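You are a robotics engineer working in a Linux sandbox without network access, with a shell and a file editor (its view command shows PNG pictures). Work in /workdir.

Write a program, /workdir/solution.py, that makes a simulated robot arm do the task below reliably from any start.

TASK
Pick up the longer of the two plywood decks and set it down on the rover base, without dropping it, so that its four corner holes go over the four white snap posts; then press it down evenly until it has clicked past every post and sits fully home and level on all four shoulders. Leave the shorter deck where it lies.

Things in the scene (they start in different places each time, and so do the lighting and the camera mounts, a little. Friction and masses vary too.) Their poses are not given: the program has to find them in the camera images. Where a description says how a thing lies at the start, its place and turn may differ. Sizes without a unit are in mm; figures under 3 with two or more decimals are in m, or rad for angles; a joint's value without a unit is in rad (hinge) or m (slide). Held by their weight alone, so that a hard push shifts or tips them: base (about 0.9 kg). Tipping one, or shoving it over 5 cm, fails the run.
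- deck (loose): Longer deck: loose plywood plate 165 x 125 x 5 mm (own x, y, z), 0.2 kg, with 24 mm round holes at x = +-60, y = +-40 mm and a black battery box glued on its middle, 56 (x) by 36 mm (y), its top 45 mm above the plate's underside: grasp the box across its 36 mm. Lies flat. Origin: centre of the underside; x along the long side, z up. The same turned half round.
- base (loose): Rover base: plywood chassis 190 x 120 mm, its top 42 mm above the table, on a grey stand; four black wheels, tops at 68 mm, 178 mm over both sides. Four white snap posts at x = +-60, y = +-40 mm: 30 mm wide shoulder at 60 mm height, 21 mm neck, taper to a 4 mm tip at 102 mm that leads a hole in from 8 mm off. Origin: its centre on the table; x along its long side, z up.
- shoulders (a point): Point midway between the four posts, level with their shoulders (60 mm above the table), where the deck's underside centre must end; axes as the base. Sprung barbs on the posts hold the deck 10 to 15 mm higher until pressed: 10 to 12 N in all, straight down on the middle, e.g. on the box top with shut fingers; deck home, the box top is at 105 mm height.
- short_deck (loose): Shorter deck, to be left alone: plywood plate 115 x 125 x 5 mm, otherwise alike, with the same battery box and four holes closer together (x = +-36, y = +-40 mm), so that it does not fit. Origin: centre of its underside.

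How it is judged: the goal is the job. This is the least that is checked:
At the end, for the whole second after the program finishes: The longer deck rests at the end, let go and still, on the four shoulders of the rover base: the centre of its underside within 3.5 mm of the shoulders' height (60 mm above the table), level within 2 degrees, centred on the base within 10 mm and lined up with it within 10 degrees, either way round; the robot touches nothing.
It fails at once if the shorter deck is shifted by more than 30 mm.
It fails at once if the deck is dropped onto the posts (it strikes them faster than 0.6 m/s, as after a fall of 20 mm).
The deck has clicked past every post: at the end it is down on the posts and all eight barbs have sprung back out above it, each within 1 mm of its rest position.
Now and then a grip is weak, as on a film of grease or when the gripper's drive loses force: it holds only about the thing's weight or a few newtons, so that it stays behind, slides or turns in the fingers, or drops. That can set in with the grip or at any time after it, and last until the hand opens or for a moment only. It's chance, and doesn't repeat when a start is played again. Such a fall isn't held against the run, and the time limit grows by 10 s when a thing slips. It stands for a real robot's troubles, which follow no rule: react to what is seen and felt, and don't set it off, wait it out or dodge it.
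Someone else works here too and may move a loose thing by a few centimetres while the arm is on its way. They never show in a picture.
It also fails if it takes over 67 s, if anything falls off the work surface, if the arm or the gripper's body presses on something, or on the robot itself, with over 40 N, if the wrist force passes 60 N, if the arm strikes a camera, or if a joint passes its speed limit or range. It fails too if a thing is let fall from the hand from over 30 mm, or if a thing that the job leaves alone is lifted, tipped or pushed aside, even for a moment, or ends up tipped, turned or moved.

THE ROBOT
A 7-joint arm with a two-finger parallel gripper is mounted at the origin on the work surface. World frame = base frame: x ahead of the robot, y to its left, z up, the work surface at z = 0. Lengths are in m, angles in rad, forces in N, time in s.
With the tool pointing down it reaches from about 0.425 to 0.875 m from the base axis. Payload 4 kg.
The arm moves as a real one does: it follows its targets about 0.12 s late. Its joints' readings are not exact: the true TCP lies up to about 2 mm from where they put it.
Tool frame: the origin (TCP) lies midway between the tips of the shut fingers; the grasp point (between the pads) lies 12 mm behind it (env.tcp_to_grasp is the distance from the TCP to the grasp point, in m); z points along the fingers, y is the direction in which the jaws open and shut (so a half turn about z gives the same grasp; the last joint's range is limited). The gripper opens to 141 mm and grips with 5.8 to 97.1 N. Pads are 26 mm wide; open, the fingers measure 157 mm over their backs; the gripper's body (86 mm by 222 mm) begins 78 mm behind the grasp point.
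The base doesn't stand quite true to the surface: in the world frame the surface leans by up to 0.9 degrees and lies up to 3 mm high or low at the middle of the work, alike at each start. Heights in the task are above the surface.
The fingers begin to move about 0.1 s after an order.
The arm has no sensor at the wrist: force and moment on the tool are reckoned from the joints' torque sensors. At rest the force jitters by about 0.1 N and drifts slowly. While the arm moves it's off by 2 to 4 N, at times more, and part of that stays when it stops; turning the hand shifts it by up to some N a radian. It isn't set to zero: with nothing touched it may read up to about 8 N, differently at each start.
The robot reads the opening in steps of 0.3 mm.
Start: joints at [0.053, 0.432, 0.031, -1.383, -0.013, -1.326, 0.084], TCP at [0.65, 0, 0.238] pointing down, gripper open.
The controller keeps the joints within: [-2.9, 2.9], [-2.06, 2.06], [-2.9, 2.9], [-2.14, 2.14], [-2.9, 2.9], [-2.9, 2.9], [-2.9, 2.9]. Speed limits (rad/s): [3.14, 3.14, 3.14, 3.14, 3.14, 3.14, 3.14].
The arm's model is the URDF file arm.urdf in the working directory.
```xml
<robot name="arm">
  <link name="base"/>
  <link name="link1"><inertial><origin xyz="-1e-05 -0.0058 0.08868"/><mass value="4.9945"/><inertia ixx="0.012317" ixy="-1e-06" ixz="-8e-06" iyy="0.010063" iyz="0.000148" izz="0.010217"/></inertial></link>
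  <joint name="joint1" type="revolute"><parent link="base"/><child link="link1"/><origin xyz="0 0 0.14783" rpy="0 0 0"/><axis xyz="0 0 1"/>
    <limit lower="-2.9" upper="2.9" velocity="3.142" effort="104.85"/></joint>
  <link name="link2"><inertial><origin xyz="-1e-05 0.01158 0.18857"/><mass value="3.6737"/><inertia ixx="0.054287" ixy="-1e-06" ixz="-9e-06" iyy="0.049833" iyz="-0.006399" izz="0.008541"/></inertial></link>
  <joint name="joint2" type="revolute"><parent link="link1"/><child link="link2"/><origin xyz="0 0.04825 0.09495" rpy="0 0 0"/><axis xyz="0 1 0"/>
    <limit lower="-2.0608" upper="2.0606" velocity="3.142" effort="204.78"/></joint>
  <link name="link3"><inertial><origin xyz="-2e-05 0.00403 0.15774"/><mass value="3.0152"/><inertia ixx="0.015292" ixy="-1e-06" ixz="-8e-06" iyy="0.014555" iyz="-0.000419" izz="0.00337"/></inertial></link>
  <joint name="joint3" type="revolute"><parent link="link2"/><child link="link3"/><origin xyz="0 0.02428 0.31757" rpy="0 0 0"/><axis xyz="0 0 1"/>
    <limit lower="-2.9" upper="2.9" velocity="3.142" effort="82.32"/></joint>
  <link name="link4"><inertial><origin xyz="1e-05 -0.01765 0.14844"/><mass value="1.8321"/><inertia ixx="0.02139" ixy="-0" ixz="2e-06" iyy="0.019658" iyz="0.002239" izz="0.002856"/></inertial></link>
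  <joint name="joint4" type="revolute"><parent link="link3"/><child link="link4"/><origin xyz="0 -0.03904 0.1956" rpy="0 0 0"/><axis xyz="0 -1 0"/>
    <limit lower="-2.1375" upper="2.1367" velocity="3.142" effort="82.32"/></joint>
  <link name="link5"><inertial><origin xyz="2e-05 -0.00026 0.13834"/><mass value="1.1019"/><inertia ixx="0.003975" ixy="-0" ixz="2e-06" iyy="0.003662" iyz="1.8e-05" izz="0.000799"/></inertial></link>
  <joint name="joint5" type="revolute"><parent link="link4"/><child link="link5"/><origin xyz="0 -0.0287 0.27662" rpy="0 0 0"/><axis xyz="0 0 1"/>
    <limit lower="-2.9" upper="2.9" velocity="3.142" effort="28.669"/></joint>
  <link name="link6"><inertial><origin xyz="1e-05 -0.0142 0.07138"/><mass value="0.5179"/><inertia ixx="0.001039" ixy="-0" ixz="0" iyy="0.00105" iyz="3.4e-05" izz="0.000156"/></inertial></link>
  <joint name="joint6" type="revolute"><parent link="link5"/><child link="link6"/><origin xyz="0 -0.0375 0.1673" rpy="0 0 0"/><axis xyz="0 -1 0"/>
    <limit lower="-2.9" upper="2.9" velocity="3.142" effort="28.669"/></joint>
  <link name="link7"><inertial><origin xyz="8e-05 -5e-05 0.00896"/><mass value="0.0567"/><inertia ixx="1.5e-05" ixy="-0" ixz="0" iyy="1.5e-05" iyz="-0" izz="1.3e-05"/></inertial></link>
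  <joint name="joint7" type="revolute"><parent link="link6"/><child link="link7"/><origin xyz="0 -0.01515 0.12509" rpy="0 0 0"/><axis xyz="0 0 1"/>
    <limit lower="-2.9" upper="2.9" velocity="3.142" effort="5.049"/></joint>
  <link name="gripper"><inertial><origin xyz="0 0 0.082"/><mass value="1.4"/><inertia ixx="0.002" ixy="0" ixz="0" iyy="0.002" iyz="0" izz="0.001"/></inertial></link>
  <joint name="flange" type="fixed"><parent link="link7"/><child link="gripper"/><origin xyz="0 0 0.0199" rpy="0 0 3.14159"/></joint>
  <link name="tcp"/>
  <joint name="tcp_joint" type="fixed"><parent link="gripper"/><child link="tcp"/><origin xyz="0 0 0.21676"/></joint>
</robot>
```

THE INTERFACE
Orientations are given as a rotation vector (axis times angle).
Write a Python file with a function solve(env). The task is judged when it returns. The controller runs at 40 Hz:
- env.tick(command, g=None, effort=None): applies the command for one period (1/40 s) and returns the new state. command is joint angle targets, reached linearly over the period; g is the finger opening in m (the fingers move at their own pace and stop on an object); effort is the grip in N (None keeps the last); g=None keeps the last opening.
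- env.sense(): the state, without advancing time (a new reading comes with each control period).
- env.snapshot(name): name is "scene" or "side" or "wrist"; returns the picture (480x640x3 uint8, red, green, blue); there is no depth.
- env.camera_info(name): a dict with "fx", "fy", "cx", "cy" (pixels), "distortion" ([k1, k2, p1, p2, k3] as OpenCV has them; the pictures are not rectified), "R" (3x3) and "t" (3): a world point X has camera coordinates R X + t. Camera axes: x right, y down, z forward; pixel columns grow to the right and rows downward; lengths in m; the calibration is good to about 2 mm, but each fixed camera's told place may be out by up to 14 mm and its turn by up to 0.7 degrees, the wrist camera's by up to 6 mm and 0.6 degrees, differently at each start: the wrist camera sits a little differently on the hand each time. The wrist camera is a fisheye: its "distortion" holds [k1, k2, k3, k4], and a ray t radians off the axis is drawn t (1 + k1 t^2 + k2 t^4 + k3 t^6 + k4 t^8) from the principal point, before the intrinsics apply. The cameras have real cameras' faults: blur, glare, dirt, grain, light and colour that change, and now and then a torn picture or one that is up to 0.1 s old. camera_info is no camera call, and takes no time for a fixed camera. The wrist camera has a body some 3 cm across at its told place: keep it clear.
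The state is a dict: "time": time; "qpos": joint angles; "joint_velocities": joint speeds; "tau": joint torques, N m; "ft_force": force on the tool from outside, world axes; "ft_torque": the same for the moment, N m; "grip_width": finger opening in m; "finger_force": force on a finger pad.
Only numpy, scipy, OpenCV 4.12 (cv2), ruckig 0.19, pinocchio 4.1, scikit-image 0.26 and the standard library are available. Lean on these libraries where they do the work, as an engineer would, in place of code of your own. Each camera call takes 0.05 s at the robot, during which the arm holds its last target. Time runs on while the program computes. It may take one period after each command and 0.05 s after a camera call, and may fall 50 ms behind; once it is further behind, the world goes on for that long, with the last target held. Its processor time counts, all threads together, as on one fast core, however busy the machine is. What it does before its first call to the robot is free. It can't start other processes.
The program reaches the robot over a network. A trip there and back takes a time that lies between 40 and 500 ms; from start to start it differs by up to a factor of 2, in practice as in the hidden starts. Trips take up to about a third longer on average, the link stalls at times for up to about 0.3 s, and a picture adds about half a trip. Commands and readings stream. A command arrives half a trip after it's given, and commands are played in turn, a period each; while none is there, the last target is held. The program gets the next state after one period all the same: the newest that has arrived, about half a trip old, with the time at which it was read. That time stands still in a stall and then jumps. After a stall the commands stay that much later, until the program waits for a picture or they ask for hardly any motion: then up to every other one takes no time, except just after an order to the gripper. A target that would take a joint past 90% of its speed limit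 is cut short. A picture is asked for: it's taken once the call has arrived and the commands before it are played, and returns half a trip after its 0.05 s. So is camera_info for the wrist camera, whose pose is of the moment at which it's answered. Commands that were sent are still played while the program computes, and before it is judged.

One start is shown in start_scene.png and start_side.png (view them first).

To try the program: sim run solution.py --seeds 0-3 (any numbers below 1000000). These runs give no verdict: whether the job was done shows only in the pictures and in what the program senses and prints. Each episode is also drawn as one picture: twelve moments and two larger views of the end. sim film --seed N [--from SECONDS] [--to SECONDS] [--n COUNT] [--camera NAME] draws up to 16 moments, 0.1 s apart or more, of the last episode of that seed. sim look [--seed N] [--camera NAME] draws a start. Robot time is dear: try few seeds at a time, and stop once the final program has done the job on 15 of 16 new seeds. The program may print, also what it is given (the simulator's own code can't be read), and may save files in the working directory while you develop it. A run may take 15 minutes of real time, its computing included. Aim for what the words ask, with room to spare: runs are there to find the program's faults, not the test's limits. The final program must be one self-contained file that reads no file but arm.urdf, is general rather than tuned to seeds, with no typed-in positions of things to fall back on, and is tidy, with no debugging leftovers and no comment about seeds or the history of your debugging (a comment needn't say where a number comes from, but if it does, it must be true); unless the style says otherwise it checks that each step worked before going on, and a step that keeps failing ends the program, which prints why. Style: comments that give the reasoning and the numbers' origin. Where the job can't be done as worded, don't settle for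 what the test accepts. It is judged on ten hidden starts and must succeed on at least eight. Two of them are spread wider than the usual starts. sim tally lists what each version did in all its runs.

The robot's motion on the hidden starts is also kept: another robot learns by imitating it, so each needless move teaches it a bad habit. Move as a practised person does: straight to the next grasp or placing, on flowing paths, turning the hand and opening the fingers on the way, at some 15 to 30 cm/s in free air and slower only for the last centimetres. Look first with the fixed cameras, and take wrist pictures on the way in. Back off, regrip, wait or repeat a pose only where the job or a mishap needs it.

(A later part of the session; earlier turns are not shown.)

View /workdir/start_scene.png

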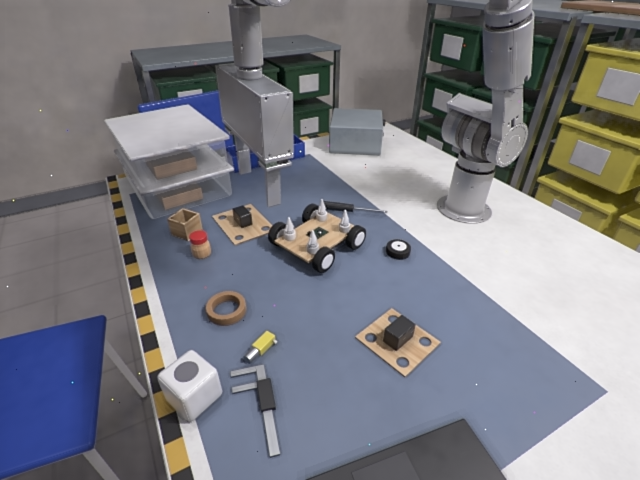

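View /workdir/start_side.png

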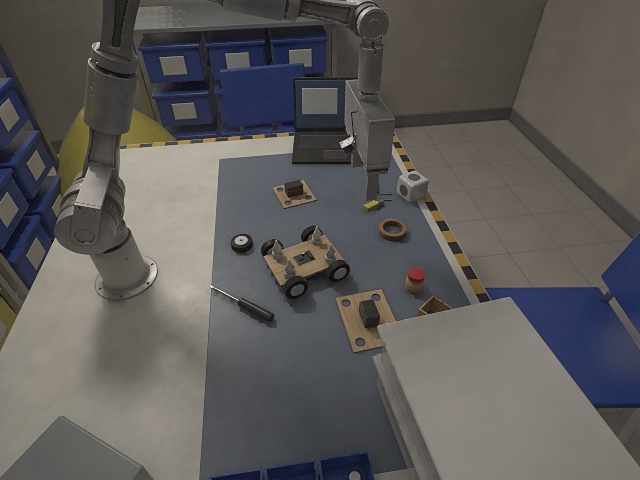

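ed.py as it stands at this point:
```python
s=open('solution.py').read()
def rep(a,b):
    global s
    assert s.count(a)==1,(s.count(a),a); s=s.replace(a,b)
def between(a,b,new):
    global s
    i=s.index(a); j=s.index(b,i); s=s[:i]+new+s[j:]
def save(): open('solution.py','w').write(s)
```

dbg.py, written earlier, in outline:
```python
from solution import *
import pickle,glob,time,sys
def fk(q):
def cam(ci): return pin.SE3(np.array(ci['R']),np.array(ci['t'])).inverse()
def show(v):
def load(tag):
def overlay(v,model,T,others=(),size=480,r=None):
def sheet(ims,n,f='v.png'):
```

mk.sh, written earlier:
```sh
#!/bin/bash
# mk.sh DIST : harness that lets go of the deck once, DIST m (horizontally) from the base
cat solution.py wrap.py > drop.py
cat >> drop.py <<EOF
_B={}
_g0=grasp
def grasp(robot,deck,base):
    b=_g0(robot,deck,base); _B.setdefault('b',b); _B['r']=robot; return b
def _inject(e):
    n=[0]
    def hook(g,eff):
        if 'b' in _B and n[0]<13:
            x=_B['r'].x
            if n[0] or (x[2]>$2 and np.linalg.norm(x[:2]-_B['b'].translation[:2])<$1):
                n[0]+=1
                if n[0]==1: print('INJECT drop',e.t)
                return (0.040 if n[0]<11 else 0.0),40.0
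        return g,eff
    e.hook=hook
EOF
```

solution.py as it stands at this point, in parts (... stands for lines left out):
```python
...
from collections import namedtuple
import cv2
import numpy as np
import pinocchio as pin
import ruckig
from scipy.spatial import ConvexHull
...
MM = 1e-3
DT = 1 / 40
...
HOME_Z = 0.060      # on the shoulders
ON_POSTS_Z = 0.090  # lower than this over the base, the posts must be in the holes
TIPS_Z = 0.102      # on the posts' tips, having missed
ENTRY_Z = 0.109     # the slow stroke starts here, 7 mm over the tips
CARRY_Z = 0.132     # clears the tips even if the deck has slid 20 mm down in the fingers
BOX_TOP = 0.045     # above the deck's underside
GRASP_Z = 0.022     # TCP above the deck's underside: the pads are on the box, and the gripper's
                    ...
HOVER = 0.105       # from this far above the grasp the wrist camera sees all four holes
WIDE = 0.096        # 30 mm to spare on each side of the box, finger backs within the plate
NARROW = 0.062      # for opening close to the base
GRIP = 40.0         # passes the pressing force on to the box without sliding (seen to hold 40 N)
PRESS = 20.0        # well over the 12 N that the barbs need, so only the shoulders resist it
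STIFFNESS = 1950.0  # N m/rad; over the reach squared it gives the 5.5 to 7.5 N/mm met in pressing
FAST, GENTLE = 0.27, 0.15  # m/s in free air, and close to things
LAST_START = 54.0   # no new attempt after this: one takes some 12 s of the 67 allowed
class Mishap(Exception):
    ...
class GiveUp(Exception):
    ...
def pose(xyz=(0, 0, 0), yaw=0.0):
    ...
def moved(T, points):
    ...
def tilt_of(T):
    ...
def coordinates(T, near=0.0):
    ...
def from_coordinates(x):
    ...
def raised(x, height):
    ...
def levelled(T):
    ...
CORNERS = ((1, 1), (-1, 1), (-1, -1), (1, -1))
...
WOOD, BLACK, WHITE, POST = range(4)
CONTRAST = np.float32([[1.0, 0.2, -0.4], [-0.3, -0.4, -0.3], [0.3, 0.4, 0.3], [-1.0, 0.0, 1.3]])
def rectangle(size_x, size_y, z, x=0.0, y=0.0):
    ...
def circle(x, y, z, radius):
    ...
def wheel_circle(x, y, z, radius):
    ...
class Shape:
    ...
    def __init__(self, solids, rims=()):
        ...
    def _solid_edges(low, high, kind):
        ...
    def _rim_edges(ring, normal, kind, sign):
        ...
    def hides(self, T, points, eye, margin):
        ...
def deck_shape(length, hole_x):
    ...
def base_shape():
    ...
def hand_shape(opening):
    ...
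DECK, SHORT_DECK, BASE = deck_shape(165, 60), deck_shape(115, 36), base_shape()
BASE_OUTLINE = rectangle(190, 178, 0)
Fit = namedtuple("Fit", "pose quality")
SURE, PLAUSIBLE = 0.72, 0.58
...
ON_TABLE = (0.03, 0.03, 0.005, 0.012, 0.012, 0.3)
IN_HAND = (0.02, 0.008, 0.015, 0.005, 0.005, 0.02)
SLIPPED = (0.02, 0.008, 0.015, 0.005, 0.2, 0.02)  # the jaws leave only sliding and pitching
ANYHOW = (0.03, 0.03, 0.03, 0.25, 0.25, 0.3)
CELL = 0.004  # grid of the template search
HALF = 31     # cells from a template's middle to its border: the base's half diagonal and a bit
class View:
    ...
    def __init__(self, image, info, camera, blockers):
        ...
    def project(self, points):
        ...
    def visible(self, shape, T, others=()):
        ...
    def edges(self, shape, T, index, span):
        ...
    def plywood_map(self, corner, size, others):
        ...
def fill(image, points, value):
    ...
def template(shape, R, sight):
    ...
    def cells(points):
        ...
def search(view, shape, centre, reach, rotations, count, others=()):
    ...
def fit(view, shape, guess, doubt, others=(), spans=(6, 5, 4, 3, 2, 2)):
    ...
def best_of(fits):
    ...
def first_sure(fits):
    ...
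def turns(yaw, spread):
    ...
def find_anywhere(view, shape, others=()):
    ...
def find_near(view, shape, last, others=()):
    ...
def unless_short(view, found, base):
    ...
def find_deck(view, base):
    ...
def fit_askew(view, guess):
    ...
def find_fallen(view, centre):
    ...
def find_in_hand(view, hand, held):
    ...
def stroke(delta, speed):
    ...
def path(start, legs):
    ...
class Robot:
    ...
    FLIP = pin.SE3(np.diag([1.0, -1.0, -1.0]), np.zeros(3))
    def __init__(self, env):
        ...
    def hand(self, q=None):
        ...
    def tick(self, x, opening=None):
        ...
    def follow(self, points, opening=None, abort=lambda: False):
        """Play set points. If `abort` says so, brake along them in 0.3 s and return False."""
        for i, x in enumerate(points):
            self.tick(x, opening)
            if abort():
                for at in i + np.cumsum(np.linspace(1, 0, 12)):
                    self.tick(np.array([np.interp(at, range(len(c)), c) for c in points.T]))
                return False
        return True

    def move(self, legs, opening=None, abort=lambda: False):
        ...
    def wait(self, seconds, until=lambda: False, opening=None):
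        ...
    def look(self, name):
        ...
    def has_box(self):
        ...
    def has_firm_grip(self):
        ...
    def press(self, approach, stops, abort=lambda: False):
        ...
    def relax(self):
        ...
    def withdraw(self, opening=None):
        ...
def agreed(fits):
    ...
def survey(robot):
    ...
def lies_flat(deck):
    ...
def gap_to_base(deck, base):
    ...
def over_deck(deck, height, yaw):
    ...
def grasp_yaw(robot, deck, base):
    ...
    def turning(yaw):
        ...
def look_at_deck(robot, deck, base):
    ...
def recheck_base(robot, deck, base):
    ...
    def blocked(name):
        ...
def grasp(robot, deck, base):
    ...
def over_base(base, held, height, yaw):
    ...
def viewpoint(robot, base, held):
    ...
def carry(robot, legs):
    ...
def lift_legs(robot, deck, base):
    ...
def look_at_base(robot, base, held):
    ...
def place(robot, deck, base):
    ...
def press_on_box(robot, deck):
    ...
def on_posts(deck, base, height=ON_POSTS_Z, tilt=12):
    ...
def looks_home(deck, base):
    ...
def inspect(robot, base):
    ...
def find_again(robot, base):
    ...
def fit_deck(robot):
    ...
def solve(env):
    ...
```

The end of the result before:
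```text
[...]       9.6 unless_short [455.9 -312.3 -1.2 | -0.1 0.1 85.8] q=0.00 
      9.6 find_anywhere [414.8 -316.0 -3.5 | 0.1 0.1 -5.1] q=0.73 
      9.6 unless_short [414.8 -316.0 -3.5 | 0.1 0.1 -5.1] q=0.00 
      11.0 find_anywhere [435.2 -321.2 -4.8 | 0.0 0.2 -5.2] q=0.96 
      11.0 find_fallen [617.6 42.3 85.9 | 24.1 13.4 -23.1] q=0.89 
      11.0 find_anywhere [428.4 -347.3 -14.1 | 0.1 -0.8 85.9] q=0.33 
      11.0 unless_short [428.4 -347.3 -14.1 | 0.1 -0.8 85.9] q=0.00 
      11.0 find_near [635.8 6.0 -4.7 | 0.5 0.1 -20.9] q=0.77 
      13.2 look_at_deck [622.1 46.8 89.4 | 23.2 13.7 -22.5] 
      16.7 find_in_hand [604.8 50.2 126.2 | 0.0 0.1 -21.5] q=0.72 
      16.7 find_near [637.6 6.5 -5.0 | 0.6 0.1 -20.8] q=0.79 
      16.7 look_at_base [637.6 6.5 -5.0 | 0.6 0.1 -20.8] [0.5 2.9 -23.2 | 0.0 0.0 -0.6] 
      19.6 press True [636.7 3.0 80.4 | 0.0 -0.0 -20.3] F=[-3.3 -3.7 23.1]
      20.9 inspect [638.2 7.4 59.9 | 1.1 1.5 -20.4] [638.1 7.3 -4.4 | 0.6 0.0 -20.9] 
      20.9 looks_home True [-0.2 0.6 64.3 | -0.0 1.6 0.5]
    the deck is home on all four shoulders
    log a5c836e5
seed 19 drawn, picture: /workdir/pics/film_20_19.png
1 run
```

```bash
cd /workdir; python - <<'E'
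from ed import *
rep("brake along them in 0.3 s","brake along them in 0.2 s"); rep("np.linspace(1, 0, 12)","np.linspace(1, 0, 8)"); save()
E
F='grep -v -E "find_anywhere|unless_short|drawn|^[0-9] run"'
./mk.sh 9 0.028; sim run drop.py --seeds 2 | eval $F
./mk.sh 0.2 0.1; sed -i 's/(0.040 if n\[0\]<11 else 0.0)/(0.037 if n[0]<2 else 0.0)/' drop.py; sim run drop.py --seeds 20 | eval $F
for e in 0.006 0.016; do cat solution.py wrap.py > off.py; cat >> off.py <<EOF
_l0=look_at_base; _n=[0]
def look_at_base(*a):
    b,h=_l0(*a); _n[0]+=1
    return (pose((0.8*$e,0.6*$e,0))*b if _n[0]==1 else b),h
EOF
sim run off.py --seeds 14 | eval $F; done
```

```text
seed 2: ran (17.77 s, 0.53 s of it while the program computed)
  peaks (forces smoothed over 0.04 s; joint_speed as a share of its limit): {'wrist_N': 22.13, 'joint_speed': 0.53}; upsets: ['deck was moved 19 mm at 1.6 s']
  printed:
      2.3 find_near [629.4 175.7 -3.6 | 0.2 0.7 -69.2] q=0.96 
      2.3 look_at_deck [629.4 175.7 -3.6 | 0.0 0.0 -69.2] 
      gap -28
      3.8 find_near [565.3 16.3 -0.5 | 0.7 -0.0 -5.3] q=0.85 
      3.8 find_near [643.7 184.8 0.9 | 0.3 0.2 -67.7] q=0.93 
      gap -16
    INJECT drop 4.975
    the deck slipped out of the fingers; looking again
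      7.0 find_near [553.5 28.4 -4.0 | -0.1 -0.2 -0.7] q=0.79 
      7.0 find_near [563.5 20.8 -0.9 | 0.5 -0.0 -1.3] q=0.85 
      7.4 find_near [627.9 212.4 -2.1 | 0.2 0.5 -69.5] q=0.93 
      7.4 look_at_deck [627.9 212.4 -2.1 | 0.0 0.0 -69.5] 
      gap 1
      8.9 find_near [563.5 20.8 -0.9 | 0.5 0.0 -1.3] q=0.87 
      8.9 find_near [641.3 220.9 0.9 | 0.3 0.2 -68.3] q=0.92 
      gap 13
      11.7 find_in_hand [554.7 112.4 126.7 | -0.1 0.1 -1.3] q=0.84 
      11.7 find_near [546.2 14.1 -4.3 | 0.2 0.1 -2.1] q=0.92 
      11.7 look_at_base [546.2 14.1 -4.3 | 0.2 0.1 -2.1] [2.6 -1.8 -23.7 | 0.0 0.0 -0.2] 
      15.1 press True [541.8 17.0 78.7 | 0.1 0.3 -1.9] F=[-4.4 -1.1 15.6]
      16.4 inspect [544.4 17.1 59.4 | 0.0 2.0 -1.9] [544.3 16.1 -4.1 | 0.3 0.1 -2.1] 
      16.4 looks_home True [-0.0 1.3 63.5 | -0.3 1.8 0.2]
    the deck is home on all four shoulders
    log b57ce00a
seed 20: ran (13.88 s, 0.23 s of it while the program computed)
  peaks (forces smoothed over 0.04 s; joint_speed as a share of its limit): {'wrist_N': 35.85, 'joint_speed': 0.18}; upsets: ['deck was moved 26 mm at 1.8 s']
  printed:
      3.0 find_near [418.6 345.8 4.6 | 0.3 0.3 74.0] q=0.89 
      3.0 look_at_deck [418.6 345.8 4.6 | 0.0 0.0 74.0] 
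      gap 302
      4.5 find_near [538.9 -132.7 0.2 | 0.1 0.3 7.3] q=0.78 
      4.5 find_near [417.6 338.3 1.9 | -0.0 0.3 74.5] q=0.94 
      gap 293
    INJECT drop 6.8583
      8.1 find_in_hand [487.3 -71.9 135.9 | 0.1 0.0 7.6] q=0.68 
      8.1 find_near [543.2 -125.7 -2.5 | 0.4 0.4 6.8] q=0.86 
      8.1 look_at_base [543.2 -125.7 -2.5 | 0.4 0.4 6.8] [-0.8 2.0 -20.9 | 0.0 0.0 0.1] 
      11.2 press True [541.9 -127.3 81.0 | 0.1 0.4 6.7] F=[-3.   0.1 25.3]
      12.5 inspect [539.5 -125.2 63.1 | 0.3 1.9 6.9] [540.5 -124.2 -2.0 | 0.5 0.4 6.8] 
      12.5 looks_home True [-1.6 -0.2 65.1 | 0.0 1.5 0.1]
    the deck is home on all four shoulders
    log 83fc2b85
seed 14: ran (13.27 s, 0.25 s of it while the program computed)
  peaks (forces smoothed over 0.04 s; joint_speed as a share of its limit): {'wrist_N': 25.48, 'joint_speed': 0.15}
  printed:
      2.7 find_near [517.6 -320.2 -3.0 | 0.5 -0.0 -0.7] q=0.90 
      2.7 look_at_deck [517.6 -320.2 -3.0 | 0.0 0.0 -0.7] 
      gap 131
      4.1 find_near [475.7 -6.0 -7.2 | 0.7 0.6 17.2] q=0.76 
      4.1 find_near [524.4 -297.7 -4.9 | 0.7 -0.2 1.8] q=0.90 
      gap 119
      7.0 find_in_hand [447.3 -97.8 127.0 | 0.0 0.0 17.3] q=0.77 
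      7.0 find_near [475.7 -16.5 0.8 | 0.1 0.2 15.9] q=0.87 
      7.0 look_at_base [475.7 -16.5 0.8 | 0.1 0.2 15.9] [-1.2 0.5 -21.8 | 0.0 0.0 0.1] 
      10.6 press True [482.5 -12.9 86.3 | 0.0 -0.1 16.0] F=[-3.9  0.5 21.4]
      11.9 inspect [481.8 -12.3 64.0 | 0.2 1.4 16.7] [480.8 -12.7 0.1 | 0.2 0.3 16.3] 
      11.9 looks_home True [0.8 0.4 63.8 | 0.4 1.1 0.4]
    the deck is home on all four shoulders
    log 56573924
seed 14: ran (16.5 s, 0.28 s of it while the program computed)
  peaks (forces smoothed over 0.04 s; joint_speed as a share of its limit): {'wrist_N': 27.78, 'joint_speed': 0.15}
  printed:
      2.7 find_near [517.5 -320.5 -4.3 | 0.2 -0.0 -0.7] q=0.88 
      2.7 look_at_deck [517.5 -320.5 -4.3 | 0.0 0.0 -0.7] 
      gap 132
      4.1 find_near [475.8 -5.9 -7.1 | 0.7 0.6 17.2] q=0.75 
      4.1 find_near [524.3 -297.8 -4.9 | 0.7 -0.2 1.8] q=0.91 
      gap 119
      7.0 find_in_hand [447.2 -97.9 125.6 | 0.0 0.0 17.2] q=0.78 
      7.0 find_near [475.7 -16.5 0.9 | 0.1 0.2 15.9] q=0.86 
      7.0 look_at_base [475.7 -16.5 0.9 | 0.1 0.2 15.9] [-1.1 0.5 -21.9 | 0.0 0.0 0.0] 
      8.8 press True [491.3 -6.8 123.7 | -0.0 -0.1 15.9] F=[-4.   2.9 18.5]
    the deck stopped 101 mm up, on the posts' tips; aiming again
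      10.6 find_in_hand [445.2 -19.2 133.4 | 0.0 0.0 15.9] q=0.70 
      10.6 find_near [473.8 -15.7 -1.6 | 0.1 0.2 15.7] q=0.89 
      10.6 look_at_base [473.8 -15.7 -1.6 | 0.1 0.2 15.7] [-1.2 0.5 -21.5 | 0.0 0.0 0.0] 
      13.8 press True [475.4 -15.8 82.1 | -0.0 0.0 15.7] F=[-1.7  1.2 19.7]
      15.2 inspect [474.1 -14.6 63.0 | 0.4 1.4 16.1] [473.4 -15.2 -0.7 | 0.2 0.2 15.8] 
      15.2 looks_home True [0.6 0.6 63.8 | 0.5 1.1 0.2]
    the deck is home on all four shoulders
    log 27b4357e
```

```bash
cd /workdir; cat > t13.py <<'E'
from dbg import *
L,V=load('56573924'); trace(L,4.1,4.6,5); trace(L,8.4,11.3,3)
L,V2=load('27b4357e'); print(); trace(L,4.1,4.6,5); trace(L,12.4,14.4,3)
ims=[cv2.resize(v.raw[170:300,255:385],(780,780),interpolation=cv2.INTER_CUBIC) for v in (V[-1],V2[-1])]; sheet(ims,2)
E
python t13.py
```

View /workdir/v.png

```text
135 4.30 [517.6 -320.2 19.0 | -0.0 0.0 -0.7] [517.8 -320.2 19.3 | -0.0 -0.0 -0.7] [1.9 2.1 0.9] [ 0.04  0.09 -0.23] 41.8 0.0
140 4.42 [517.6 -320.2 19.1 | -0.0 -0.0 -0.7] [517.8 -320.5 19.3 | -0.0 -0.1 -0.8] [2.5 0.9 0.7] [ 0.02  0.   -0.24] 35.9 39.9
145 4.55 [517.6 -320.2 21.2 | -0.0 -0.0 -0.7] [517.8 -320.5 19.3 | -0.0 -0.1 -0.8] [2.5 0.9 1.1] [ 0.09  0.02 -0.25] 35.9 39.9
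294 8.44 [481.7 -13.1 118.7 | 0.0 0.0 15.8] [482.8 -12.6 121.4 | 0.0 -0.1 15.8] [ 0.9  2.3 -1.4] [-0.01  0.09 -0.18] 35.9 40.0
297 8.52 [481.7 -13.1 117.7 | 0.0 0.0 15.8] [482.4 -12.7 120.6 | 0.0 -0.0 15.8] [ 1.6  2.4 -1.4] [-0.03  0.11 -0.25] 35.9 40.0
300 8.59 [481.7 -13.1 116.0 | 0.0 0.0 15.8] [482.2 -12.6 119.5 | 0.0 -0.0 15.8] [ 2.2  2.  -1.9] [-0.03  0.11 -0.29] 35.9 40.0
303 8.67 [481.7 -13.1 113.8 | 0.0 0.0 15.8] [482.0 -12.7 118.4 | 0.0 -0.0 15.8] [ 2.4  2.  -1.1] [ 0.    0.17 -0.3 ] 35.9 40.0
306 8.74 [481.7 -13.1 111.6 | 0.0 0.0 15.8] [481.9 -12.8 116.8 | -0.0 -0.0 15.9] [ 1.9  1.8 -1.6] [-0.11  0.17 -0.27] 35.9 40.0
309 8.82 [481.7 -13.1 109.3 | 0.0 0.0 15.8] [481.5 -13.0 114.8 | -0.0 0.0 16.0] [ 0.3  1.8 -1.6] [-0.3   0.26 -0.23] 35.9 40.0
312 8.88 [481.7 -13.1 107.1 | 0.0 0.0 15.8] [481.1 -13.3 112.8 | -0.0 0.1 16.0] [-0.3  1.5 -2.5] [-0.43  0.33 -0.22] 35.9 40.0
315 8.97 [481.7 -13.1 104.8 | 0.0 0.0 15.8] [480.8 -14.2 110.3 | -0.0 0.1 16.0] [-0.6  1.3  1.7] [-0.13  0.73 -0.23] 35.9 40.0
318 9.04 [481.7 -13.1 103.3 | 0.0 0.0 15.8] [480.7 -15.2 108.4 | -0.0 0.1 15.8] [-0.1  0.3  2.6] [-0.27  0.95 -0.32] 35.9 40.0
321 9.11 [481.7 -13.1 102.9 | 0.0 0.0 15.8] [481.2 -15.7 105.9 | -0.0 0.1 15.7] [ 0.6  1.5 -1.1] [-0.16  0.58 -0.31] 35.9 40.0
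324 9.18 [481.7 -13.1 101.9 | 0.0 0.0 15.8] [481.1 -15.7 104.1 | -0.0 0.1 15.6] [-0.3  1.  -0.9] [-0.39  0.66 -0.31] 35.9 40.0
327 9.27 [481.7 -13.1 100.3 | 0.0 0.0 15.8] [481.2 -14.8 103.0 | 0.0 0.1 15.7] [-0.7  0.4  0. ] [-0.3   0.69 -0.23] 35.9 40.0
330 9.33 [481.7 -13.1 98.9 | 0.0 0.0 15.8] [481.5 -14.0 102.2 | 0.0 0.0 15.8] [-1.4  0.3  0.5] [-0.2   0.62 -0.12] 35.9 40.0
333 9.42 [481.7 -13.1 97.9 | 0.0 0.0 15.8] [481.7 -13.5 100.9 | 0.0 0.0 15.7] [-1.  -0.4  1.2] [-0.22  0.7  -0.15] 35.9 40.0
336 9.49 [481.7 -13.1 96.9 | 0.0 0.0 15.8] [481.7 -13.3 99.8 | -0.0 0.0 15.4] [-1.   0.5  4.1] [-0.13  0.93 -0.31] 35.9 40.0
339 9.57 [481.7 -13.1 95.8 | 0.0 0.0 15.8] [482.0 -13.2 98.9 | -0.0 -0.0 15.5] [-1.4  1.2  5.3] [-0.24  0.88 -0.31] 35.9 40.0
342 9.64 [481.7 -13.1 94.9 | 0.0 0.0 15.8] [482.1 -13.2 98.1 | -0.0 -0.0 15.6] [-1.8  0.7  7.8] [-0.2   1.02 -0.27] 35.9 40.0
345 9.72 [481.7 -13.1 94.0 | 0.0 0.0 15.8] [482.3 -13.2 97.3 | -0.0 -0.1 15.6] [-2.5  0.3 10.2] [-0.14  1.13 -0.19] 35.9 40.0
348 9.79 [481.7 -13.1 93.3 | 0.0 0.0 15.8] [482.3 -13.2 96.5 | -0.0 -0.1 15.6] [-2.6  0.9  7.5] [-0.46  1.02 -0.21] 35.9 40.0
351 9.87 [481.7 -13.1 92.4 | 0.0 0.0 15.8] [482.2 -13.3 95.3 | -0.0 -0.1 15.6] [-1.5  0.2  5.7] [-0.5   0.89 -0.23] 35.9 40.0
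354 9.93 [481.7 -13.1 91.3 | 0.0 0.0 15.8] [482.1 -13.3 94.3 | -0.0 -0.1 15.6] [-1.3  0.6  1.8] [-0.45  0.71 -0.25] 35.9 40.0
357 10.02 [481.7 -13.1 90.2 | 0.0 0.0 15.8] [482.0 -13.2 93.0 | -0.0 -0.0 15.7] [-1.3  2.   1.8] [-0.46  0.66 -0.31] 35.9 40.0
360 10.09 [481.7 -13.1 89.0 | 0.0 0.0 15.8] [482.0 -13.2 91.9 | -0.0 -0.0 15.7] [0.6 0.5 2.5] [-0.43  0.69 -0.4 ] 35.9 40.0
363 10.17 [481.7 -13.1 87.9 | 0.0 0.0 15.8] [482.0 -13.2 90.8 | -0.0 -0.0 15.7] [ 0.2 -0.   1.8] [-0.44  0.62 -0.29] 35.9 40.0
366 10.24 [481.7 -13.1 86.7 | 0.0 0.0 15.8] [481.9 -13.1 89.1 | -0.0 -0.0 15.8] [ 1.5 -0.4 -3.5] [-0.45  0.28 -0.28] 35.9 40.0
369 10.32 [481.7 -13.1 85.2 | 0.0 0.0 15.8] [481.9 -12.9 87.7 | 0.0 -0.0 15.8] [ 2.5  0.5 -5.9] [-0.27  0.12 -0.28] 35.9 40.0
372 10.39 [481.7 -13.1 83.8 | 0.0 0.0 15.8] [482.0 -12.8 86.8 | 0.0 -0.0 15.8] [ 0.8  0.3 -1.6] [-0.18  0.12 -0.17] 35.9 40.0
375 10.47 [481.7 -13.1 82.8 | 0.0 0.0 15.8] [482.2 -12.9 86.6 | 0.0 -0.0 15.8] [-1.6 -0.4  9.5] [ 0.2   0.82 -0.16] 35.9 40.0
378 10.54 [481.7 -13.1 82.3 | 0.0 0.0 15.8] [482.3 -12.9 86.4 | 0.0 -0.0 15.9] [-3.7  0.2 19.3] [ 0.87  1.47 -0.17] 35.9 40.1
381 10.62 [481.7 -13.1 84.3 | -0.0 -0.0 15.8] [483.1 -12.9 86.3 | 0.0 -0.1 16.2] [-3.   0.3 23.9] [ 1.    1.67 -0.09] 35.9 40.1
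384 10.69 [481.7 -13.1 86.3 | 0.0 -0.0 15.8] [483.1 -13.0 86.1 | 0.0 -0.2 16.2] [-4.5  0.9 24.3] [ 1.    1.74 -0.16] 35.9 40.2
387 10.77 [481.7 -13.1 86.4 | -0.0 -0.0 15.8] [483.1 -13.0 86.1 | 0.0 -0.2 16.2] [-4.5  1.2 24.1] [ 1.07  1.74 -0.14] 35.9 40.2
390 10.84 [481.7 -13.1 87.1 | -0.0 -0.0 15.8] [483.1 -13.0 86.2 | 0.0 -0.1 16.2] [-2.4  1.  20.6] [ 0.82  1.16 -0.18] 35.9 40.1
393 10.92 [481.7 -13.1 89.5 | -0.0 -0.0 15.8] [482.7 -12.7 85.5 | 0.0 -0.1 16.2] [2.9 2.8 0. ] [-0.01  0.14 -0.38] 41.5 0.0
396 10.99 [481.7 -13.1 94.6 | -0.0 -0.0 15.8] [483.8 -11.3 85.2 | 0.0 -0.3 16.3] [ 3.   2.2 -4.4] [-0.12 -0.11 -0.26] 51.1 0.0
399 11.07 [481.7 -13.1 102.5 | -0.0 -0.0 15.8] [481.8 -10.0 86.1 | -0.0 0.0 16.4] [ 2.6  1.  -1.7] [-0.04  0.09 -0.24] 59.3 0.0
402 11.14 [481.7 -13.1 112.3 | -0.0 -0.0 15.8] [478.4 -10.5 89.8 | -0.1 0.5 16.4] [-1.6  1.7 -2.6] [-0.34  0.09 -0.17] 61.4 0.0
405 11.22 [481.7 -13.1 123.0 | -0.0 -0.0 15.8] [479.1 -11.9 97.1 | -0.1 0.4 16.2] [ 1.9  2.4 -2. ] [-0.22 -0.01 -0.28] 61.9 0.0
408 11.29 [481.7 -13.1 133.5 | -0.0 -0.0 15.8] [480.2 -12.5 106.8 | -0.1 0.2 16.0] [ 2.2  1.2 -2.4] [-0.22 -0.06 -0.23] 61.9 0.0

135 4.29 [517.5 -320.5 19.0 | 0.0 0.0 -0.7] [517.8 -320.5 19.2 | -0.0 -0.0 -0.7] [2.1 2.2 0.9] [ 0.01  0.09 -0.22] 43.1 0.0
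140 4.42 [517.5 -320.5 19.0 | -0.0 -0.0 -0.7] [517.8 -320.7 19.3 | -0.0 -0.0 -0.8] [2.5 0.9 1.1] [ 0.08 -0.03 -0.24] 35.9 39.9
145 4.54 [517.5 -320.5 21.1 | -0.0 -0.0 -0.7] [517.8 -320.7 19.3 | -0.0 -0.0 -0.8] [2.4 0.9 1.2] [ 0.07  0.01 -0.24] 35.9 39.9
444 12.45 [475.0 -15.9 102.8 | 0.0 0.0 15.6] [475.0 -16.2 108.3 | 0.0 0.0 15.6] [ 2.5  1.8 -1.9] [-0.04  0.12 -0.31] 35.9 39.8
447 12.52 [475.0 -15.9 100.6 | 0.0 0.0 15.6] [475.0 -16.2 106.3 | 0.0 0.0 15.6] [ 3.1  1.7 -2.3] [-0.09  0.1  -0.36] 35.9 39.8
450 12.60 [475.0 -15.9 98.3 | 0.0 0.0 15.6] [475.0 -16.1 103.8 | 0.0 0.0 15.6] [ 2.5  1.  -2.5] [-0.07  0.1  -0.25] 35.9 39.8
453 12.68 [475.0 -15.9 96.1 | 0.0 0.0 15.6] [475.0 -15.9 101.5 | 0.0 0.0 15.6] [ 1.7  1.6 -1.9] [-0.04  0.08 -0.22] 35.9 39.8
456 12.75 [475.0 -15.9 93.8 | 0.0 0.0 15.6] [475.1 -15.8 99.3 | 0.0 0.0 15.6] [ 1.9  2.7 -1.8] [-0.07  0.1  -0.29] 35.9 39.8
459 12.82 [475.0 -15.9 91.6 | 0.0 0.0 15.6] [475.3 -15.7 97.1 | 0.0 -0.0 15.7] [1.6 2.8 0.2] [ 0.02  0.12 -0.24] 35.9 39.8
462 12.90 [475.0 -15.9 90.1 | 0.0 0.0 15.6] [475.5 -15.8 95.6 | -0.0 -0.0 15.7] [0.2 2.9 6.6] [-0.09  0.44 -0.28] 35.9 39.8
465 12.97 [475.0 -15.9 89.6 | 0.0 0.0 15.6] [475.7 -16.0 93.8 | -0.0 -0.1 15.7] [0.2 2.2 9.8] [-0.13  0.62 -0.31] 35.9 39.8
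468 13.05 [475.0 -15.9 89.3 | 0.0 0.0 15.6] [475.8 -16.0 92.4 | -0.1 -0.1 15.8] [-0.1  2.   9.3] [-0.3   0.61 -0.3 ] 35.9 39.8
471 13.12 [475.0 -15.9 88.6 | 0.0 0.0 15.6] [475.6 -16.1 90.8 | -0.0 -0.1 15.7] [1.  1.7 1.2] [-0.06  0.2  -0.25] 35.9 39.8
474 13.20 [475.0 -15.9 87.2 | 0.0 0.0 15.6] [475.4 -16.1 89.9 | -0.0 -0.0 15.7] [1.3 2.3 1.6] [-0.17  0.16 -0.27] 35.9 39.8
477 13.28 [475.0 -15.9 86.0 | 0.0 0.0 15.6] [475.4 -16.0 89.1 | -0.0 -0.0 15.7] [0.9 2.3 2.2] [-0.26  0.2  -0.26] 35.9 39.8
480 13.35 [475.0 -15.9 85.1 | 0.0 0.0 15.6] [475.4 -15.9 88.0 | -0.0 -0.0 15.7] [0.8 2.3 2.6] [-0.2   0.18 -0.25] 35.9 39.8
483 13.42 [475.0 -15.9 84.1 | 0.0 0.0 15.6] [475.3 -15.8 86.8 | -0.0 -0.0 15.7] [0.5 2.  1.3] [-0.23  0.1  -0.2 ] 35.9 39.8
486 13.49 [475.0 -15.9 82.9 | 0.0 0.0 15.6] [475.2 -15.7 85.1 | -0.0 -0.0 15.7] [ 1.8  0.7 -6.6] [-0.32 -0.02 -0.19] 35.9 39.8
489 13.57 [475.0 -15.9 81.4 | 0.0 0.0 15.6] [475.1 -15.8 83.8 | -0.0 -0.0 15.7] [ 0.8  0.6 -3.2] [-0.13 -0.01 -0.09] 35.9 39.8
492 13.65 [475.0 -15.9 80.0 | 0.0 0.0 15.6] [475.3 -15.7 83.0 | -0.0 -0.0 15.7] [ 1.4  0.7 -1. ] [-0.11  0.06 -0.16] 35.9 39.8
495 13.72 [475.0 -15.9 79.0 | 0.0 0.0 15.6] [475.4 -15.7 82.3 | -0.0 -0.0 15.7] [3.3 1.1 5. ] [ 0.4  0.2 -0.3] 35.9 39.9
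498 13.79 [475.0 -15.9 78.4 | 0.0 0.0 15.6] [475.4 -15.8 82.2 | -0.0 -0.0 15.7] [-0.2  1.8 14.8] [ 0.65  0.88 -0.28] 35.9 40.1
501 13.88 [475.0 -15.9 79.1 | -0.0 -0.0 15.6] [475.4 -15.8 82.1 | -0.0 0.0 15.7] [-2.7  1.3 22.7] [ 0.8   1.45 -0.26] 35.9 40.2
504 13.94 [475.0 -15.9 82.1 | -0.0 -0.0 15.6] [475.4 -15.8 82.0 | -0.0 0.0 15.7] [-4.1  2.1 27. ] [ 0.93  1.79 -0.29] 35.9 40.2
507 14.03 [475.0 -15.9 82.1 | -0.0 -0.0 15.6] [475.4 -15.8 82.0 | -0.0 0.0 15.7] [-4.   2.1 27. ] [ 0.94  1.8  -0.28] 35.9 40.2
510 14.10 [475.0 -15.9 82.5 | -0.0 -0.0 15.6] [475.4 -15.8 82.0 | -0.0 0.0 15.7] [-2.3  1.8 23.6] [ 0.88  1.42 -0.27] 35.9 40.2
513 14.17 [475.0 -15.9 84.2 | -0.0 -0.0 15.6] [475.7 -15.6 81.0 | -0.0 -0.0 15.6] [ 2.1  3.3 -2.7] [-0.04  0.04 -0.3 ] 38.2 0.0
516 14.25 [475.0 -15.9 88.3 | -0.0 -0.0 15.6] [475.8 -15.7 81.1 | -0.0 -0.1 15.6] [ 2.2  2.9 -2.3] [-0.19 -0.02 -0.31] 48.0 0.0
519 14.32 [475.0 -15.9 95.4 | -0.0 -0.0 15.6] [475.1 -15.8 81.6 | -0.0 0.0 15.6] [ 4.3  1.7 -1. ] [-0.17  0.06 -0.41] 57.8 0.0
522 14.40 [475.0 -15.9 104.7 | -0.0 -0.0 15.6] [472.4 -15.9 83.8 | -0.0 0.4 15.6] [ 3.4  1.4 -3.5] [-0.25  0.02 -0.36] 61.1 0.0
```

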